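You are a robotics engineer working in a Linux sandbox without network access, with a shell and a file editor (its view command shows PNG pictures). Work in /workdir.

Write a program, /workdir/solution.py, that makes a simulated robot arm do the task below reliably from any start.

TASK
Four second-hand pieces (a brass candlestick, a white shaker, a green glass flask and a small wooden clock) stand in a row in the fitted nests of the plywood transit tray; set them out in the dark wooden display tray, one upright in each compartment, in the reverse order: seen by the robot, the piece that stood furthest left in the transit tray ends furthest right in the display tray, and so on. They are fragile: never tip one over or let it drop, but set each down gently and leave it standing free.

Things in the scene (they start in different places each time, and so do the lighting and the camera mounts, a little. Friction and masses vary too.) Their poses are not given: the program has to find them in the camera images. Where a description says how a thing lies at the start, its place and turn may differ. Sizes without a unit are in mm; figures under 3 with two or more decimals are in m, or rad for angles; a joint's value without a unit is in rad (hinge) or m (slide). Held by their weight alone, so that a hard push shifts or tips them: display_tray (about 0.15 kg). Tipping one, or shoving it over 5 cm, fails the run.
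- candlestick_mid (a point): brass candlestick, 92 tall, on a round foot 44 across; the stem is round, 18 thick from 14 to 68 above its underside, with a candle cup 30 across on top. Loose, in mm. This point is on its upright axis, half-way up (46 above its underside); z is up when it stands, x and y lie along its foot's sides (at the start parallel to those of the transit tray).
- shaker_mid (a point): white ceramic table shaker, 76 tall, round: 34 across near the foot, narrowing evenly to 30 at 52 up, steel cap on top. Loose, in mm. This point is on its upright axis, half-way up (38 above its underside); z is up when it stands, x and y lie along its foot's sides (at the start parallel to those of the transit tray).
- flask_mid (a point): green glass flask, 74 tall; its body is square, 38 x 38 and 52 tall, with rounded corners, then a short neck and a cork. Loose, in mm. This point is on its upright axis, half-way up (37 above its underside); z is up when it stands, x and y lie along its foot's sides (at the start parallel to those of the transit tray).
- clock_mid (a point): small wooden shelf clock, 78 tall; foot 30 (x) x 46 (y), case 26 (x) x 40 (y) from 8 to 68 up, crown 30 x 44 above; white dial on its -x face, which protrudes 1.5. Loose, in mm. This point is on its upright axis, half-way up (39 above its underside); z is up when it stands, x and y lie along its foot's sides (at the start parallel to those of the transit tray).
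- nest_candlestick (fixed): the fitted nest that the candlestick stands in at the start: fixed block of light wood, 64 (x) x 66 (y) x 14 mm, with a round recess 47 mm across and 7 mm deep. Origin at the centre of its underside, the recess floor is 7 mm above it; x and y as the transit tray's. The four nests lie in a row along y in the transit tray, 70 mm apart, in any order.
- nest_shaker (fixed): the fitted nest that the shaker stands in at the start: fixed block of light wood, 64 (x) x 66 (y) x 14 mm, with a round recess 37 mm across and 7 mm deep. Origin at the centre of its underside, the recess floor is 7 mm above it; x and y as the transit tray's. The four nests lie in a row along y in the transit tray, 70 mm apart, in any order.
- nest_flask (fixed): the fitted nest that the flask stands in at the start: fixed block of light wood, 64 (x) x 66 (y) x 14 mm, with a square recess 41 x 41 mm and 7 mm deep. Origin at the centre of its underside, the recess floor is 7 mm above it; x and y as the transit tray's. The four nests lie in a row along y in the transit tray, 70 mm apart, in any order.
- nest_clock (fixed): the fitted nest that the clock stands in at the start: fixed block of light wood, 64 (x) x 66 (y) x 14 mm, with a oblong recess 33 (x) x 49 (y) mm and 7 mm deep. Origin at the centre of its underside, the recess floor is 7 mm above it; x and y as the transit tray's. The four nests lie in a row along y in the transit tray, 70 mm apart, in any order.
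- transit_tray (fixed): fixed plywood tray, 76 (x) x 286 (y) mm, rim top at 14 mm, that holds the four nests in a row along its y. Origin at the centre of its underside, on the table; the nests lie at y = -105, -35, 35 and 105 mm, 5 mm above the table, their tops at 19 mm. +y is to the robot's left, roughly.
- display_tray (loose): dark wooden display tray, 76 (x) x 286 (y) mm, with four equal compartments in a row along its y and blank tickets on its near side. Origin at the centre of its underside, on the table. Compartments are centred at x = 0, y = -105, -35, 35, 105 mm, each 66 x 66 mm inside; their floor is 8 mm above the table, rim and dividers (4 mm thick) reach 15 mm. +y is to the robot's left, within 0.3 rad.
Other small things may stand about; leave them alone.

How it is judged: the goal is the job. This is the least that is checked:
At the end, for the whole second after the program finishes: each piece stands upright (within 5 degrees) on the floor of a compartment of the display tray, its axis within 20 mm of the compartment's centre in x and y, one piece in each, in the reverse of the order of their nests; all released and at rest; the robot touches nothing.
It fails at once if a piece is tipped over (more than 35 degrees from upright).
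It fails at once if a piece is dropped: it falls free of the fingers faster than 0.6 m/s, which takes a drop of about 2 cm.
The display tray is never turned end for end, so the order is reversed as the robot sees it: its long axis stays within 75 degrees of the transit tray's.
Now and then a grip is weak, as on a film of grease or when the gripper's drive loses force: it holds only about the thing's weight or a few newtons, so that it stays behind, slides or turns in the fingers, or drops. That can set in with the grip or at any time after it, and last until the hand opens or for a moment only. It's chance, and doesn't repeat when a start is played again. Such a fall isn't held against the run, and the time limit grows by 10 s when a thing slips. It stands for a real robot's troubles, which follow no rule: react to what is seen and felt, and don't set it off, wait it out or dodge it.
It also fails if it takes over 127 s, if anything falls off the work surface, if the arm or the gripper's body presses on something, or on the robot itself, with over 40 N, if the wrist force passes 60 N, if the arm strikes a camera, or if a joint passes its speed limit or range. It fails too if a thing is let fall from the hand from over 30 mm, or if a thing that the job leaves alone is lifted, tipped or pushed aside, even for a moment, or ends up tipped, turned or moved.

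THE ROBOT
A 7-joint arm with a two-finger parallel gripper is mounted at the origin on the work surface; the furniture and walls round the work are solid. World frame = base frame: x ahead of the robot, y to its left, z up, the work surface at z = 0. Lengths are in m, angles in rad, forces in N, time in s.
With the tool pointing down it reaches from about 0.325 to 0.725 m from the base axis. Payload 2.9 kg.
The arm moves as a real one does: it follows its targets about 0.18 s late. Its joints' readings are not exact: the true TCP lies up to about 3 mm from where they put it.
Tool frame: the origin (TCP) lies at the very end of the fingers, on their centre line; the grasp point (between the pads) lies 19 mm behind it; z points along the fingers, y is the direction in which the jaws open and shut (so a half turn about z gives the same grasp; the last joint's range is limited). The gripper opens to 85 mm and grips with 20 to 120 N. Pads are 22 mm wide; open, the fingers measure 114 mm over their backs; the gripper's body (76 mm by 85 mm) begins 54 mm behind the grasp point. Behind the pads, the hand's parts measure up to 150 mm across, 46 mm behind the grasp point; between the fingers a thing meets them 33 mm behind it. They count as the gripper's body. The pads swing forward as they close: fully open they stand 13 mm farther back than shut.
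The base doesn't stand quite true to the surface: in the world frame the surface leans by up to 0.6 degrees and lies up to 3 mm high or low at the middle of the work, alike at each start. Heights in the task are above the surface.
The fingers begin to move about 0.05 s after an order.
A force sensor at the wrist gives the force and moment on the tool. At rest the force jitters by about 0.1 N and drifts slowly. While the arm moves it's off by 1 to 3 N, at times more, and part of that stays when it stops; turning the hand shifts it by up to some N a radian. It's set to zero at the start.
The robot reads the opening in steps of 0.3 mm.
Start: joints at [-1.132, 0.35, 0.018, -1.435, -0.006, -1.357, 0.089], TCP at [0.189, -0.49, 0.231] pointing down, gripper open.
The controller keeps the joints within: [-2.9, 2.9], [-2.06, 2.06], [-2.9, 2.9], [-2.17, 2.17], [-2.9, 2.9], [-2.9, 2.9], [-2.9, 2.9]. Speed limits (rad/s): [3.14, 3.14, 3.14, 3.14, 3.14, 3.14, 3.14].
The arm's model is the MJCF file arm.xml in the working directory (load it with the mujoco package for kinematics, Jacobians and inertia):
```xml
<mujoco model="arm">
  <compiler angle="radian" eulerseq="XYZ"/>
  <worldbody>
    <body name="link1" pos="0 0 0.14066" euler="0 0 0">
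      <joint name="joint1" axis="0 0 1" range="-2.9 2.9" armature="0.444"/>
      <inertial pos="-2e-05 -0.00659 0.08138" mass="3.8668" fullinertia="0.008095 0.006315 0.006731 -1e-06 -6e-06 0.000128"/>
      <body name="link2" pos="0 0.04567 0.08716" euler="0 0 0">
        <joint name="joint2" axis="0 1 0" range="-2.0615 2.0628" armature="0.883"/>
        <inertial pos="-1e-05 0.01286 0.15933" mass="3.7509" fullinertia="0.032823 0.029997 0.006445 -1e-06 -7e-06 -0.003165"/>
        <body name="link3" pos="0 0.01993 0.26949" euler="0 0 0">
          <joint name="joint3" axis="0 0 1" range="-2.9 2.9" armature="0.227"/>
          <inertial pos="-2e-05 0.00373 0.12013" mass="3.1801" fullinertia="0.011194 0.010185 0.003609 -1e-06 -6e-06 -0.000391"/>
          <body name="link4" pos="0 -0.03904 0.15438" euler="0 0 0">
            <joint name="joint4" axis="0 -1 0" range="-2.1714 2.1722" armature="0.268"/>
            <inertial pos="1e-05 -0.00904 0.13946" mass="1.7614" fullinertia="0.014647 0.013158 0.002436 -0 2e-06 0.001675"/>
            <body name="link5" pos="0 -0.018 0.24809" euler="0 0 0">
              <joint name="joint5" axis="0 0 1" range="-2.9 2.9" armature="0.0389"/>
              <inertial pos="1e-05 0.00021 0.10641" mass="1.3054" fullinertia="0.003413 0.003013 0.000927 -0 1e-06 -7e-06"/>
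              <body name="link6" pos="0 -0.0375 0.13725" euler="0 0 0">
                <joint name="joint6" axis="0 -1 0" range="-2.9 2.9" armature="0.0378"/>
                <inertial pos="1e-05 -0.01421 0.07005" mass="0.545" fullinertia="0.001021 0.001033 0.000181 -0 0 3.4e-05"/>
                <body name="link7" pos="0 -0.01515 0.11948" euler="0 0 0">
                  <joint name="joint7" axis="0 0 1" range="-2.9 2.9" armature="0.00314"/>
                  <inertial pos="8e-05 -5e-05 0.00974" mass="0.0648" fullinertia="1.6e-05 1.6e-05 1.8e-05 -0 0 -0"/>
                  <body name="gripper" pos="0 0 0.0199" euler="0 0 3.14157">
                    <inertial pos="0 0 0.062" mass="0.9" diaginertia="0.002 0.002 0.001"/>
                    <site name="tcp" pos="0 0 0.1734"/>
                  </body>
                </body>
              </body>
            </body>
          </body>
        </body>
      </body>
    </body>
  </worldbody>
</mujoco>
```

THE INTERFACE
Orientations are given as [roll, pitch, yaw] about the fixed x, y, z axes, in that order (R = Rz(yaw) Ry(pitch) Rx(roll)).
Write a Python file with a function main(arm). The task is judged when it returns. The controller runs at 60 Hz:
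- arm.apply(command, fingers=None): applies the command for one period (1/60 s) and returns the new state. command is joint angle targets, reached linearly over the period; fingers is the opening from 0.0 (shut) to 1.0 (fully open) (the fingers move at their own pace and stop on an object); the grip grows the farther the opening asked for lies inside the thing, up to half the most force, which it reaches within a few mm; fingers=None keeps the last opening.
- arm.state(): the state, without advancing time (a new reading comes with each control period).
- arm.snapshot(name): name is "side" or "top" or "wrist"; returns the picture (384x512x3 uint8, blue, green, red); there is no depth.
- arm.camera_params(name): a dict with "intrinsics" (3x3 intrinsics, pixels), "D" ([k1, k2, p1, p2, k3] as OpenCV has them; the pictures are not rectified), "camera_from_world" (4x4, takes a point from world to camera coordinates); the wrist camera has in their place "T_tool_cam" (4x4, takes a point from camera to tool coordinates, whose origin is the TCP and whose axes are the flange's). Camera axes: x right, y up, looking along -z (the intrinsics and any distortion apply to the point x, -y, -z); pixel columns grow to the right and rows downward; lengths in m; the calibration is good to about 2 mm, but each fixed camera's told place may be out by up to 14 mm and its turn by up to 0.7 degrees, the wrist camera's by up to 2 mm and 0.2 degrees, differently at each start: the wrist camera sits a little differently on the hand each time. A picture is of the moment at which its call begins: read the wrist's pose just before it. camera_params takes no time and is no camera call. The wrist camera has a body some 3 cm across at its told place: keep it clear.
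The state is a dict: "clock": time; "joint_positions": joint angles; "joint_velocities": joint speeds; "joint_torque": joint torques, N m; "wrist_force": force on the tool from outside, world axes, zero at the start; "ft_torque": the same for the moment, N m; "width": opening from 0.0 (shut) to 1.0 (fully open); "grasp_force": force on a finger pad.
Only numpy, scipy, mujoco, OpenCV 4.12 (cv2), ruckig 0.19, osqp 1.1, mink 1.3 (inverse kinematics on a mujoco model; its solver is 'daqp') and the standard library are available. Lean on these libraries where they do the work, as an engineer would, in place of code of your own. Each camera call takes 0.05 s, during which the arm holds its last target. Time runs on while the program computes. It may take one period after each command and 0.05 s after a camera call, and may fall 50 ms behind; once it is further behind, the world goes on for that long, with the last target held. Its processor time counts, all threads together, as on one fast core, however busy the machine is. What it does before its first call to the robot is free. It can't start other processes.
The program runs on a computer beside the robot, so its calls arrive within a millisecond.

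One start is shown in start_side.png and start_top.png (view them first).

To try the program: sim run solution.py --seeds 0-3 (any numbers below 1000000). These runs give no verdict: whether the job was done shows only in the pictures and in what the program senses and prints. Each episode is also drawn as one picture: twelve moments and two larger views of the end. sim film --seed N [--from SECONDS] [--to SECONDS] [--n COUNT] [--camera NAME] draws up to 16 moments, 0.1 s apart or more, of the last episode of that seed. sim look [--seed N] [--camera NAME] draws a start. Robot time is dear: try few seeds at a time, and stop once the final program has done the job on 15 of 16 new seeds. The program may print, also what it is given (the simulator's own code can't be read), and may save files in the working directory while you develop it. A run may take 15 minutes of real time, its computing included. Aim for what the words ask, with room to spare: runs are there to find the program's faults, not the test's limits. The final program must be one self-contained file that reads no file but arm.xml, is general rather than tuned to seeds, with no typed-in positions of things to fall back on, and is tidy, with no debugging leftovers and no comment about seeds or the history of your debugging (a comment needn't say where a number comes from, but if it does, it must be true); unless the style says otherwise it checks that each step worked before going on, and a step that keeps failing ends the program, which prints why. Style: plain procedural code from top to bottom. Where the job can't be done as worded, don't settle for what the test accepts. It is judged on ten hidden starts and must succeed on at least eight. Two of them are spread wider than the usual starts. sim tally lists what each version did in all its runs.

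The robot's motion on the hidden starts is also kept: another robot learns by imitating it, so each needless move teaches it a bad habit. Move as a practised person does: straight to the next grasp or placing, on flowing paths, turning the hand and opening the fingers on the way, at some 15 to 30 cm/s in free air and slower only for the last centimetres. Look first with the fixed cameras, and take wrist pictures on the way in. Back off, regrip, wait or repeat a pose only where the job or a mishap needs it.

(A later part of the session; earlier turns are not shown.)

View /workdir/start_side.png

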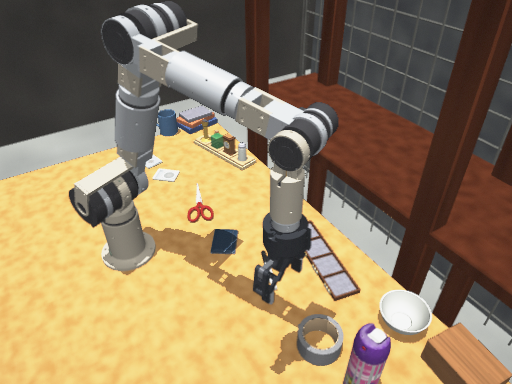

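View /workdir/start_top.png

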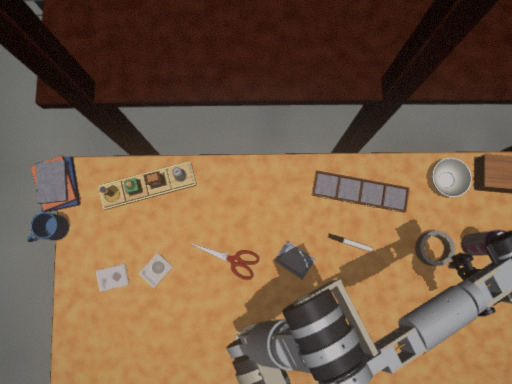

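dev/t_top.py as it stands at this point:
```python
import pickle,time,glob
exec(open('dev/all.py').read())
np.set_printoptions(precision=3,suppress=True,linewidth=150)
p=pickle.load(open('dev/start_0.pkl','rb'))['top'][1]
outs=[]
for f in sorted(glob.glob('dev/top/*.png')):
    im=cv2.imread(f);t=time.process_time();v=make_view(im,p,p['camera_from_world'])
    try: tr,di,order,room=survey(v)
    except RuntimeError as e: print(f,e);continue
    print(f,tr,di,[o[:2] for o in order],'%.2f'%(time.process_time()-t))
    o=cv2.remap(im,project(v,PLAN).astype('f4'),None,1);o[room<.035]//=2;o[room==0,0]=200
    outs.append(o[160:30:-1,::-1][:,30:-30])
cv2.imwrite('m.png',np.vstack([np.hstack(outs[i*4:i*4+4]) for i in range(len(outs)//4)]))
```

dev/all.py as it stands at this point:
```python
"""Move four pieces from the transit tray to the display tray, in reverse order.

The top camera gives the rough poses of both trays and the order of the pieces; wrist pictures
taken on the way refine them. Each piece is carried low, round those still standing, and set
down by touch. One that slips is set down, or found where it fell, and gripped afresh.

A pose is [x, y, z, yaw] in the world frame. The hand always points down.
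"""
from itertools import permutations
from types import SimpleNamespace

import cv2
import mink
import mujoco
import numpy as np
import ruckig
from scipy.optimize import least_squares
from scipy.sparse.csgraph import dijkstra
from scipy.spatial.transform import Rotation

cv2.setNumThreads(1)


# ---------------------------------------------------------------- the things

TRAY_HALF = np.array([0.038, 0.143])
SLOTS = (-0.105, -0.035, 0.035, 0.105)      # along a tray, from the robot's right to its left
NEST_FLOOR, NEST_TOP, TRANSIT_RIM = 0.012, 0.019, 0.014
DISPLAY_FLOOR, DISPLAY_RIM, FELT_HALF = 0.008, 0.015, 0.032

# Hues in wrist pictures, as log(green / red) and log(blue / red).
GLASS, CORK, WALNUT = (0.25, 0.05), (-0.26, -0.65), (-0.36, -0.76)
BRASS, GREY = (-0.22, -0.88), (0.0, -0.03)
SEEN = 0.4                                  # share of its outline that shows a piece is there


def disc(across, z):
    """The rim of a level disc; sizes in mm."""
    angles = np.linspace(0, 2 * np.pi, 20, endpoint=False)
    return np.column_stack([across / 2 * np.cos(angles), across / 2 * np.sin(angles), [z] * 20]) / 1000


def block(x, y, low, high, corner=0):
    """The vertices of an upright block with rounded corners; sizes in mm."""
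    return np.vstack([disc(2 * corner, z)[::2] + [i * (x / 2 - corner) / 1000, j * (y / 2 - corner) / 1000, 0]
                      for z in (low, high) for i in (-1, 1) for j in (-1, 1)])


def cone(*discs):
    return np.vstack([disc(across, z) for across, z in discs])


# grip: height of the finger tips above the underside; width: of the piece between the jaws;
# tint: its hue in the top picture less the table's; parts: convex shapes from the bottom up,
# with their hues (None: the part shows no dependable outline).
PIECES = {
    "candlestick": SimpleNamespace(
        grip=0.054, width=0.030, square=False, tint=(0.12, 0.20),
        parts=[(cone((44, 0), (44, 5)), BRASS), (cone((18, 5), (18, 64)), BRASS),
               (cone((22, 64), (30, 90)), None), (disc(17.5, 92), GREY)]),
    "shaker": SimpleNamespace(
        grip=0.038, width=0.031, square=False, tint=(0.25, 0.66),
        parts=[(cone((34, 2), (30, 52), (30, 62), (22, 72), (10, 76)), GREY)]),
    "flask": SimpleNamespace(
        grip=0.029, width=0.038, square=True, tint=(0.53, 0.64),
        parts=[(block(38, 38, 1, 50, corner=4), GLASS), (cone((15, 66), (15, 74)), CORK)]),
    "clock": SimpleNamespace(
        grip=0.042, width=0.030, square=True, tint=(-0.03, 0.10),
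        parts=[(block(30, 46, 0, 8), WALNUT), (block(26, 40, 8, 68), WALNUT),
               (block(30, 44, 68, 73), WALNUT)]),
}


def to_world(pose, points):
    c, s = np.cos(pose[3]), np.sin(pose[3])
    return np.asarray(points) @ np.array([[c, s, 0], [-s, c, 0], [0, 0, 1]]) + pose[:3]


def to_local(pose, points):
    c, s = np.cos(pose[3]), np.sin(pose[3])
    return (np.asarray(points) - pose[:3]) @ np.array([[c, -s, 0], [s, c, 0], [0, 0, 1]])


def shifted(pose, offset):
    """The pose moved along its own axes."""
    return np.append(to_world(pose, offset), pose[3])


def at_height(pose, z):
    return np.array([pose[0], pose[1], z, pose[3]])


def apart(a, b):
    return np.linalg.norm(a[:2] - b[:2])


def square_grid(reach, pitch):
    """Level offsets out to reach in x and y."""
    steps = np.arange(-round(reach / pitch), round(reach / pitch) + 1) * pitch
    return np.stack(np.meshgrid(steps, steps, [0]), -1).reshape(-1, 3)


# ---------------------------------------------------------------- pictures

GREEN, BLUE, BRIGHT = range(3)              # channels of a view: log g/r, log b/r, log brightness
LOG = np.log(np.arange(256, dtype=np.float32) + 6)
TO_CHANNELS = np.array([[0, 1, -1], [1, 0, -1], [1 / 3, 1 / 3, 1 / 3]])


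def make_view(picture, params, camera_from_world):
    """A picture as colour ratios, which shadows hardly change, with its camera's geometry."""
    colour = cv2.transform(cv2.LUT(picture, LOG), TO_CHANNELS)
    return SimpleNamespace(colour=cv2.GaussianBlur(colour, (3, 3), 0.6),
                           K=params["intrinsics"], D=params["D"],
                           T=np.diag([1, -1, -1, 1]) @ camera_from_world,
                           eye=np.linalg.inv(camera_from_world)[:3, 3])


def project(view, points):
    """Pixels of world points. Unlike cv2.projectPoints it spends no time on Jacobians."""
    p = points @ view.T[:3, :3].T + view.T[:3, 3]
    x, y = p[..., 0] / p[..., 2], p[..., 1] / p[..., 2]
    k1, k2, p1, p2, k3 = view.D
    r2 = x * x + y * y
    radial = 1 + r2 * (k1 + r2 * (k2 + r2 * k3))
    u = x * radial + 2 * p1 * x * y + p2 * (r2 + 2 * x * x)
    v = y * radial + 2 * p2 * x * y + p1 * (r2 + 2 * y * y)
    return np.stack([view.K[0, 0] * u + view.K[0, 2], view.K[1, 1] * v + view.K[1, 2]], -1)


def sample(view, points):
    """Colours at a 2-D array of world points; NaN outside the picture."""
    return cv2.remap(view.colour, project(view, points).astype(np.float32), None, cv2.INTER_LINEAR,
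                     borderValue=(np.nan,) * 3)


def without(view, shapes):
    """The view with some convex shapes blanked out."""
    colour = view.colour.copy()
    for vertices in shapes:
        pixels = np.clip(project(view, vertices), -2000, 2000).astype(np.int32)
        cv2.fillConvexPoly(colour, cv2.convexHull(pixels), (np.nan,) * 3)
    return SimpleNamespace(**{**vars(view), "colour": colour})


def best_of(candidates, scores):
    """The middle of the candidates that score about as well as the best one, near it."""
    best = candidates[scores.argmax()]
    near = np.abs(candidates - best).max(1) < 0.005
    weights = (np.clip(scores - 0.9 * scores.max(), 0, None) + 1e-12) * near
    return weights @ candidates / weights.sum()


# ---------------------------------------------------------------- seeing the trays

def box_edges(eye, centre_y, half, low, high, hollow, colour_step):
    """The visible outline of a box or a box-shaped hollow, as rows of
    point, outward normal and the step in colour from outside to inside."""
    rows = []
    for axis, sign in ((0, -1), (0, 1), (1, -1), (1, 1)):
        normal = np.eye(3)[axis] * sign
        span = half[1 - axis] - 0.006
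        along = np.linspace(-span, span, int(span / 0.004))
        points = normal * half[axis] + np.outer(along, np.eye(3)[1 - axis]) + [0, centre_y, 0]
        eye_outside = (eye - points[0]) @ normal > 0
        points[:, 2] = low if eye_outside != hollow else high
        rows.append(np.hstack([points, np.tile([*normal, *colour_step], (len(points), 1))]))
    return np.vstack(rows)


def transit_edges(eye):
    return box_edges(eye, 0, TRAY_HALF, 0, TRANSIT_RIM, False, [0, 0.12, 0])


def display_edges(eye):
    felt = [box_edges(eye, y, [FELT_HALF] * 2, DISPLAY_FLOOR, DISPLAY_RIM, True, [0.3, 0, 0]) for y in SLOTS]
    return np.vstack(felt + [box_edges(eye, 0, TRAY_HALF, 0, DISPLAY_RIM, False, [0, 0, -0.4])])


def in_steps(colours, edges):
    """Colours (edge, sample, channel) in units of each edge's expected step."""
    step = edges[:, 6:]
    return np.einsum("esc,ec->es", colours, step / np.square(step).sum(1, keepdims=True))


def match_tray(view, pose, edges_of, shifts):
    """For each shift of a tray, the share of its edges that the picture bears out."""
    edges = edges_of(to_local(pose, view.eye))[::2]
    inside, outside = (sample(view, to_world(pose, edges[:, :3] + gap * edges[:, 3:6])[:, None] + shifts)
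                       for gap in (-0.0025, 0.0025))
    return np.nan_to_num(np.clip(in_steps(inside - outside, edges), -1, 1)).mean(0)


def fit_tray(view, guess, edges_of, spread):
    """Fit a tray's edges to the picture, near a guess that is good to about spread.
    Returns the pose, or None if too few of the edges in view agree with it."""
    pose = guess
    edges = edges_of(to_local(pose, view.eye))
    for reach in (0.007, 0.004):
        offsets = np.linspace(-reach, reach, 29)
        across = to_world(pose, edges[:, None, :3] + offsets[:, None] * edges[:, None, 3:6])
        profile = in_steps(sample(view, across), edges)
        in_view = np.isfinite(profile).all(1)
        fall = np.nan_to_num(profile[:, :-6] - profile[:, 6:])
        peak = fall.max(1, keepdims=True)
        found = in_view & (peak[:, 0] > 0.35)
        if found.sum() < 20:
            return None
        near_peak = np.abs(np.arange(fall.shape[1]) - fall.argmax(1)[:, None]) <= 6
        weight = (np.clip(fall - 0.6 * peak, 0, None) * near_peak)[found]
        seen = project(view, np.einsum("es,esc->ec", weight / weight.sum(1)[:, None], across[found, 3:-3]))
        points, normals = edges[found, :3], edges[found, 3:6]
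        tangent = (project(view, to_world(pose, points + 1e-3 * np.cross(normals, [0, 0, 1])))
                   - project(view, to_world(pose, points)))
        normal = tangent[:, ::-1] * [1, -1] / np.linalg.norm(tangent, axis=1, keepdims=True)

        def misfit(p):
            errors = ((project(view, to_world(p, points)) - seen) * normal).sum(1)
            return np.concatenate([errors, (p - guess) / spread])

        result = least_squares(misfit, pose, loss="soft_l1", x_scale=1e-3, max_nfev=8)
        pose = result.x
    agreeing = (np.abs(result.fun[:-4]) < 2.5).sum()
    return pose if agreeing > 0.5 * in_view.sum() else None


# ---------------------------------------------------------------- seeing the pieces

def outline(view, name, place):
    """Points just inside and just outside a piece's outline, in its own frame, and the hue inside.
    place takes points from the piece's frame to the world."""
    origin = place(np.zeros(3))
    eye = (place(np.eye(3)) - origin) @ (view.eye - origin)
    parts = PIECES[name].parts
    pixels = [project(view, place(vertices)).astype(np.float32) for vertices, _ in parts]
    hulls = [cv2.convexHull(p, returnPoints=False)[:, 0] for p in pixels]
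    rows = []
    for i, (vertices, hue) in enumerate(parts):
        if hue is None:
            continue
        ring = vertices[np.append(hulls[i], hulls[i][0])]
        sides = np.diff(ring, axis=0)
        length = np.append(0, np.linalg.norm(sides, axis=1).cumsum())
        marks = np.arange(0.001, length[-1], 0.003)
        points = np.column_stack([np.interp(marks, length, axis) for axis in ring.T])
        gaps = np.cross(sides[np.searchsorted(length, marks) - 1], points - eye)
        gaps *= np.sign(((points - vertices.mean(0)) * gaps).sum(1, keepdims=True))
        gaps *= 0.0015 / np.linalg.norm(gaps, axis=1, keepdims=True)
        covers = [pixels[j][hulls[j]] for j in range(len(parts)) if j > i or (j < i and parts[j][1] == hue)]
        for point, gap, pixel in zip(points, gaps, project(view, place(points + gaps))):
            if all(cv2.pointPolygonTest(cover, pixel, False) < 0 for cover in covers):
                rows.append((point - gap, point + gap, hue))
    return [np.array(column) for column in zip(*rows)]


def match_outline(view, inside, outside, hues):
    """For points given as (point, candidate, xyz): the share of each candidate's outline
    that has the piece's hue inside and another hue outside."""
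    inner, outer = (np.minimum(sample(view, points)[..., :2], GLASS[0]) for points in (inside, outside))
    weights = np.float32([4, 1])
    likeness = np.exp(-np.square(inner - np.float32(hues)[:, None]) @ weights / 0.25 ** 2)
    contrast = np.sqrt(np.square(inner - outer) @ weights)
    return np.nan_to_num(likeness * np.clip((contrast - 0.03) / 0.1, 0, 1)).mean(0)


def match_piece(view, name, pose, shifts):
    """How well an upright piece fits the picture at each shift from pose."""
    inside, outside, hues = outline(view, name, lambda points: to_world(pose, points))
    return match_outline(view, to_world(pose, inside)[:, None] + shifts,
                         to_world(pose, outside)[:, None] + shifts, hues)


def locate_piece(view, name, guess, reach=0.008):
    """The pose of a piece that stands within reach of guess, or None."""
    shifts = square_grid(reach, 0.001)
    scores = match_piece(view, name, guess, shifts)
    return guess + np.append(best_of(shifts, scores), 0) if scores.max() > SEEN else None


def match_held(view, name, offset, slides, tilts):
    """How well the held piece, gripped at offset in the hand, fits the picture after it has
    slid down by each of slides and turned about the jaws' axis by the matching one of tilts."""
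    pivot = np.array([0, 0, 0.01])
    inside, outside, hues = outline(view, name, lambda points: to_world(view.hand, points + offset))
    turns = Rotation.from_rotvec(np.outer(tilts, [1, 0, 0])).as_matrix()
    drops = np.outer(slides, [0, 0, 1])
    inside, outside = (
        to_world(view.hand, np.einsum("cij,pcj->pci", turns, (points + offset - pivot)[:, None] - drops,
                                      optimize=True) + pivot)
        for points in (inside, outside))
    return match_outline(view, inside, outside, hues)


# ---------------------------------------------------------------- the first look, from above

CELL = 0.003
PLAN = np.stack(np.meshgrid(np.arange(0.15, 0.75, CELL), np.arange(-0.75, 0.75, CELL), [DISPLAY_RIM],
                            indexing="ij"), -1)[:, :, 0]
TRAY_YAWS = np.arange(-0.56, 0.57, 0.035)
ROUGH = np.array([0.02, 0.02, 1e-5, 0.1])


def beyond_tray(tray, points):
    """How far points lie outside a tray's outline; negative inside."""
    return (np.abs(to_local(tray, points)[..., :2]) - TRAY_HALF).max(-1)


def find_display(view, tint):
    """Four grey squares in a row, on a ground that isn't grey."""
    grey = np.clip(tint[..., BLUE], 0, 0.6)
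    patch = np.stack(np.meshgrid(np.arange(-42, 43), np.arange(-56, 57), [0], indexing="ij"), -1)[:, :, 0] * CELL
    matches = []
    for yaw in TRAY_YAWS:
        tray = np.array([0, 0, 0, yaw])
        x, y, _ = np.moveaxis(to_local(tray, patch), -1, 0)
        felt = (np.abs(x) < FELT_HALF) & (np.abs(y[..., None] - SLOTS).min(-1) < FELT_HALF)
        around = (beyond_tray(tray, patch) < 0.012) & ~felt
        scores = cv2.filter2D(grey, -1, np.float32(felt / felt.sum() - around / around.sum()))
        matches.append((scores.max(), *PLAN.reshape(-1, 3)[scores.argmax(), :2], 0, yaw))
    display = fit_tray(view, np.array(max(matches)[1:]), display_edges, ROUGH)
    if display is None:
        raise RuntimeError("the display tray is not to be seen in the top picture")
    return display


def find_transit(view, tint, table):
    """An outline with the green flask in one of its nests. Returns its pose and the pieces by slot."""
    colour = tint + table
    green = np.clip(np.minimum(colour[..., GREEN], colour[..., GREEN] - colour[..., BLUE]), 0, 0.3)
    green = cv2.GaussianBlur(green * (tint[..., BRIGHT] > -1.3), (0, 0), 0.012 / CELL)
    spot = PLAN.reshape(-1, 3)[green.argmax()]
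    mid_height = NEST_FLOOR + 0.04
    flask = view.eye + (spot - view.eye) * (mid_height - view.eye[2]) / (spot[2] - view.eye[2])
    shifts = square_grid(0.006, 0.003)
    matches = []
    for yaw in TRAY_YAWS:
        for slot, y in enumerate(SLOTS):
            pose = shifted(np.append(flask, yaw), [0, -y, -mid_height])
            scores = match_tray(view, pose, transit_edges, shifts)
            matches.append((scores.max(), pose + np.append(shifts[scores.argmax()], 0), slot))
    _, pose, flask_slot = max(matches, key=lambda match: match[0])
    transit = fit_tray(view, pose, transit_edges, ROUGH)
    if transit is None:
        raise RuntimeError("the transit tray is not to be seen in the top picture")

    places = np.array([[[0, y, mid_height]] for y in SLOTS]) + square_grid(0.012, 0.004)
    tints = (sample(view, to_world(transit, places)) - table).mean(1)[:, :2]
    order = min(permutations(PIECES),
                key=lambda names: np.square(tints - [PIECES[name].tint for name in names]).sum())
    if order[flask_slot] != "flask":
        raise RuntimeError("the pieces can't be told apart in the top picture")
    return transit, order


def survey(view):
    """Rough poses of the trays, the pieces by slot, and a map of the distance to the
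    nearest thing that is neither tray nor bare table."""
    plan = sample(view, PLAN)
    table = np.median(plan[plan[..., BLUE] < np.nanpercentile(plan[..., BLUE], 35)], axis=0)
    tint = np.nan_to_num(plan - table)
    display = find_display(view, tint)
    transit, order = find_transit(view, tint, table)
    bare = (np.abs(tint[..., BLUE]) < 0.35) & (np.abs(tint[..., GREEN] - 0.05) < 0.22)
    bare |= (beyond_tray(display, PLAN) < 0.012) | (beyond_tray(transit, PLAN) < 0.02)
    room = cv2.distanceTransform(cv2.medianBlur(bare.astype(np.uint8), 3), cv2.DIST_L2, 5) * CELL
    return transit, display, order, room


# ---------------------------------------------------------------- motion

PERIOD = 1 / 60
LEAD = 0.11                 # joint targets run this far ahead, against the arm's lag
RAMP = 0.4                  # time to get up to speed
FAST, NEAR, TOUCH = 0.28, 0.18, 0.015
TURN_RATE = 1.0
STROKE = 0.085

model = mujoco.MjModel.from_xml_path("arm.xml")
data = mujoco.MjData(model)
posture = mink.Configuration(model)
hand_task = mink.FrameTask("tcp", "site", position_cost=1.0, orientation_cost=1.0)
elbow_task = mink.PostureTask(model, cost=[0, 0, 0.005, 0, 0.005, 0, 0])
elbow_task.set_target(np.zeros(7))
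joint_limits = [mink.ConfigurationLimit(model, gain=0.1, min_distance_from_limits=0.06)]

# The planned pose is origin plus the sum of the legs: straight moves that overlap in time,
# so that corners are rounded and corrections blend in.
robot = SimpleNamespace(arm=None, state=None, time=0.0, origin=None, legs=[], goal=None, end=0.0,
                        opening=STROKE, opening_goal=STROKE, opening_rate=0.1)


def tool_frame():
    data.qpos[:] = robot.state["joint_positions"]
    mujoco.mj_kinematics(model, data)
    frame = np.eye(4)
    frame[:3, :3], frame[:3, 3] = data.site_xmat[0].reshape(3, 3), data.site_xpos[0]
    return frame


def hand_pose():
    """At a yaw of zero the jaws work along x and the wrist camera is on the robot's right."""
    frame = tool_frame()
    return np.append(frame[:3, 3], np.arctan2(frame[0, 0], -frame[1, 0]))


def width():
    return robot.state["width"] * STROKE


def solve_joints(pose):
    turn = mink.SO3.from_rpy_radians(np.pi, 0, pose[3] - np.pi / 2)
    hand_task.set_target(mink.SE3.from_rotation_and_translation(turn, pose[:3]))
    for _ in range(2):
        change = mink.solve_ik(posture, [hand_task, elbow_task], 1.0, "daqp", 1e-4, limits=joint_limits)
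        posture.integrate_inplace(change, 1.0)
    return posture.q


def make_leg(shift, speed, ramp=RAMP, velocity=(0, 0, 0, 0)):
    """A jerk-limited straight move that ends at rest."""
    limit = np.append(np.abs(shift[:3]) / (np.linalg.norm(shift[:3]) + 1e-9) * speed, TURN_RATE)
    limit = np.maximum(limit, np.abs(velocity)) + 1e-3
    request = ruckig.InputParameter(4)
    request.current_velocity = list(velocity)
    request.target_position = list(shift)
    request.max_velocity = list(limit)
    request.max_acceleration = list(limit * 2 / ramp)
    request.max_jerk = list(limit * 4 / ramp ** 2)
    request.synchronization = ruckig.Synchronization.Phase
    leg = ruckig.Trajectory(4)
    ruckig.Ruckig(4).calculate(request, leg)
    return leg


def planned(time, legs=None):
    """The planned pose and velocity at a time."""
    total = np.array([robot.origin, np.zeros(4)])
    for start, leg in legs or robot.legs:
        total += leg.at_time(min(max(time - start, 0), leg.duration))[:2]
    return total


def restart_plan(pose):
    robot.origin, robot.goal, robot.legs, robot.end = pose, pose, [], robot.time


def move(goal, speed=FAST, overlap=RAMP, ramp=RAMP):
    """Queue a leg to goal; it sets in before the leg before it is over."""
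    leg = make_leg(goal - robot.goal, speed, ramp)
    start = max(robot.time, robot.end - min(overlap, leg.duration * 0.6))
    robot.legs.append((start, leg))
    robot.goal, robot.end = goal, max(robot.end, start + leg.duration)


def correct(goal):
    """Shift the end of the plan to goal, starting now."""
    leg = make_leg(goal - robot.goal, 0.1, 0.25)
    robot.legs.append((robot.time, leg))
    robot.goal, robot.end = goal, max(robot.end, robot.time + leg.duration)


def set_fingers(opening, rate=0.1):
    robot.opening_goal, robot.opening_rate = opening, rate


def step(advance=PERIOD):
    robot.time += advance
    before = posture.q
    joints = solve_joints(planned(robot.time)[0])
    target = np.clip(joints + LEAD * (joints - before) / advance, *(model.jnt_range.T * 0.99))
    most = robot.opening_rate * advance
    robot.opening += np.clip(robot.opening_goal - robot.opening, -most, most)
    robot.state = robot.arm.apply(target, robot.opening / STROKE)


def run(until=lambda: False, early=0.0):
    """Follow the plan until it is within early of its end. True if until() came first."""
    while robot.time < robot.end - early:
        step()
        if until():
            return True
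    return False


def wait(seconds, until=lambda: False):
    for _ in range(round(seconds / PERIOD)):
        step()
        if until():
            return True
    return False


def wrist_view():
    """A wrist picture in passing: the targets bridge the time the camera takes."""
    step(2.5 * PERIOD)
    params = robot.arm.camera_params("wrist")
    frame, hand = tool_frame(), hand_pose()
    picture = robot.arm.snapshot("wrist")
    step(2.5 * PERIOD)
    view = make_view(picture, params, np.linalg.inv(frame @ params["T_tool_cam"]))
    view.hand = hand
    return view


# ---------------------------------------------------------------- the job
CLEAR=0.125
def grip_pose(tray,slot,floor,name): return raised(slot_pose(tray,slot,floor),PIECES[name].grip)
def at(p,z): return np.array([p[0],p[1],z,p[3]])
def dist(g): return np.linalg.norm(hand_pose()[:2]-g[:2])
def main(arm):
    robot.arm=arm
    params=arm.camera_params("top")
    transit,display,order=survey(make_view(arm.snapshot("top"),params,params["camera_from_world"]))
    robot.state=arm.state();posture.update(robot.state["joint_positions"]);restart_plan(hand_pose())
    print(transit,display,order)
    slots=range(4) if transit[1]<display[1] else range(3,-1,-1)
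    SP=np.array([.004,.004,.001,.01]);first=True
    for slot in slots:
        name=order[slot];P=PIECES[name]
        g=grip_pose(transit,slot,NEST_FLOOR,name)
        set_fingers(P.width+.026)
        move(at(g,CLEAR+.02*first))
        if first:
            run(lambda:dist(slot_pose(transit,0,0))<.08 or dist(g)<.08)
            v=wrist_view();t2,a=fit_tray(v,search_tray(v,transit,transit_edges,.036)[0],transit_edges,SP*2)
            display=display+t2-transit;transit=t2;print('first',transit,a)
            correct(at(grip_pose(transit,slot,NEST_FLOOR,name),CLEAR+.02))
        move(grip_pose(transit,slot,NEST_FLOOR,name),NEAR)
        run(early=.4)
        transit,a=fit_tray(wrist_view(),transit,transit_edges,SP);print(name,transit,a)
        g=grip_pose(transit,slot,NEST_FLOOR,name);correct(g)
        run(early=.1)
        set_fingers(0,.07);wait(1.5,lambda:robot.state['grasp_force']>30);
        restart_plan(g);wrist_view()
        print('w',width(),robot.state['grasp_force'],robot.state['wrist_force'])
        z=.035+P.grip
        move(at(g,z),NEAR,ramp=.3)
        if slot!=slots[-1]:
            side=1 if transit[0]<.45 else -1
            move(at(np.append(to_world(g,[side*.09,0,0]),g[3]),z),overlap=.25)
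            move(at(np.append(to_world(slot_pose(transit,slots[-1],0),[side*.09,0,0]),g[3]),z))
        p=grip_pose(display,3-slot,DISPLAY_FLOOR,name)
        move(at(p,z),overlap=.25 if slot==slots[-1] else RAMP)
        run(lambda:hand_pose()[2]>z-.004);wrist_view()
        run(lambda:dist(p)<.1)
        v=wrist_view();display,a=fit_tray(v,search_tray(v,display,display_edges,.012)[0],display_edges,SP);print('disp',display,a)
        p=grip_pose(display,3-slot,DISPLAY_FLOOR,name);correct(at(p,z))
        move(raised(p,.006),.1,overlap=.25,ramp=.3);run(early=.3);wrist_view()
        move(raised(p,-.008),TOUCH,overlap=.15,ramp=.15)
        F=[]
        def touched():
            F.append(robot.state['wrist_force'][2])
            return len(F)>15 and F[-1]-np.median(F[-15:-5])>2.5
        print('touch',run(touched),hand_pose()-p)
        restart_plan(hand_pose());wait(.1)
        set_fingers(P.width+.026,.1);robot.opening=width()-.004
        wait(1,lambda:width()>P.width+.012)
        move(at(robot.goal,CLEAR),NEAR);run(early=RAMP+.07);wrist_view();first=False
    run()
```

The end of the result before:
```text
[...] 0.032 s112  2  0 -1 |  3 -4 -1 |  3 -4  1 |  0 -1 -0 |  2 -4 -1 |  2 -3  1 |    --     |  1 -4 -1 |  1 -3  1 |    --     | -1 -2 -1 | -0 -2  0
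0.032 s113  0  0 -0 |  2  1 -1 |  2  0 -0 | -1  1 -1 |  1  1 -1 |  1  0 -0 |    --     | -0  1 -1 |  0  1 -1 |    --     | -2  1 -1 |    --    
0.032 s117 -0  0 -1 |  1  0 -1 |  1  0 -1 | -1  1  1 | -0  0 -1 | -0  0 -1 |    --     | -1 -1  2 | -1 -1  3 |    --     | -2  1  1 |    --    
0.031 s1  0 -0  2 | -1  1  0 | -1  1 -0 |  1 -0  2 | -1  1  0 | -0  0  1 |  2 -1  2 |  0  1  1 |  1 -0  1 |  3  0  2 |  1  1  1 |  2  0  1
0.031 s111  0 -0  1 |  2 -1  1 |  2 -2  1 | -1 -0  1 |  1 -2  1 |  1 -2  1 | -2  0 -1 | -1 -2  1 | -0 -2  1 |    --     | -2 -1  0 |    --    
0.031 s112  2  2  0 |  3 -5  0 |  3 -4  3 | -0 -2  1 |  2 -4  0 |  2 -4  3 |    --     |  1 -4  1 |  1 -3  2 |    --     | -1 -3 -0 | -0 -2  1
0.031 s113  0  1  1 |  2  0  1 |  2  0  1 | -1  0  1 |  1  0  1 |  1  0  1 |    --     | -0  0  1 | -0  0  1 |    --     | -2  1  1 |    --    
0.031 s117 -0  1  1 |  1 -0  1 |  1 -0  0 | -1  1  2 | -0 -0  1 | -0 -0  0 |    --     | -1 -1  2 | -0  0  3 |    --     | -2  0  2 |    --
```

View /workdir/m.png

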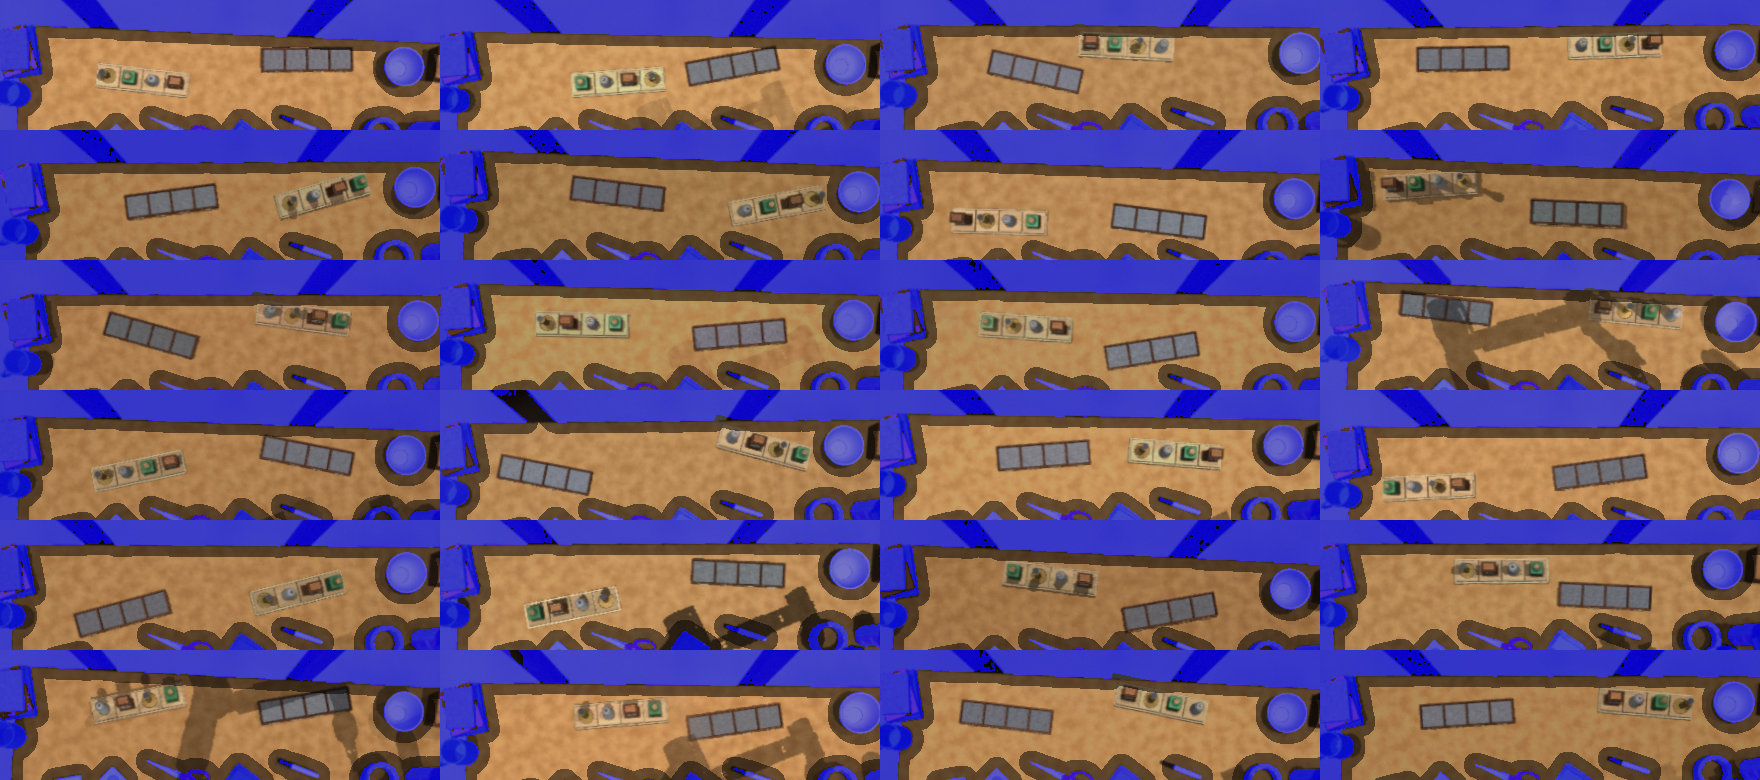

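```bash
cd /workdir; cat > dev/c.py <<'E'
import pickle,time,glob
exec(open('dev/all.py').read().replace("    display = fit_tray(view, np.array(max(matches)[1:])","    print(np.round(max(matches),3),match_tray(view,np.array(max(matches)[1:]),display_edges,np.zeros((1,3))))\n    display = fit_tray(view, np.array(max(matches)[1:])").replace("    return pose if agreeing","    print(agreeing,in_view.sum())\n    return pose if agreeing"))
p=pickle.load(open('dev/start_0.pkl','rb'))['top'][1]
for s in (100,101,102,106,111,113):
    try: survey(make_view(cv2.imread(f'dev/top/{s}.png'),p,p['camera_from_world']))
    except RuntimeError as e: print(e)
E
python dev/c.py
```

```text
[ 0.472  0.468  0.285  0.    -0.28 ] [0.67622421]
67 180
the display tray is not to be seen in the top picture
[ 0.459  0.453 -0.264  0.     0.   ] [0.61116746]
96 180
82 84
[ 0.479  0.381  0.219  0.    -0.105] [0.64772453]
66 180
the display tray is not to be seen in the top picture
[ 0.457  0.417 -0.204  0.    -0.07 ] [0.68978379]
82 180
the display tray is not to be seen in the top picture
[0.462 0.429 0.243 0.    0.105] [0.611344]
60 180
the display tray is not to be seen in the top picture
[0.479 0.42  0.261 0.    0.   ] [0.64179729]
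77 180
the display tray is not to be seen in the top picture
```

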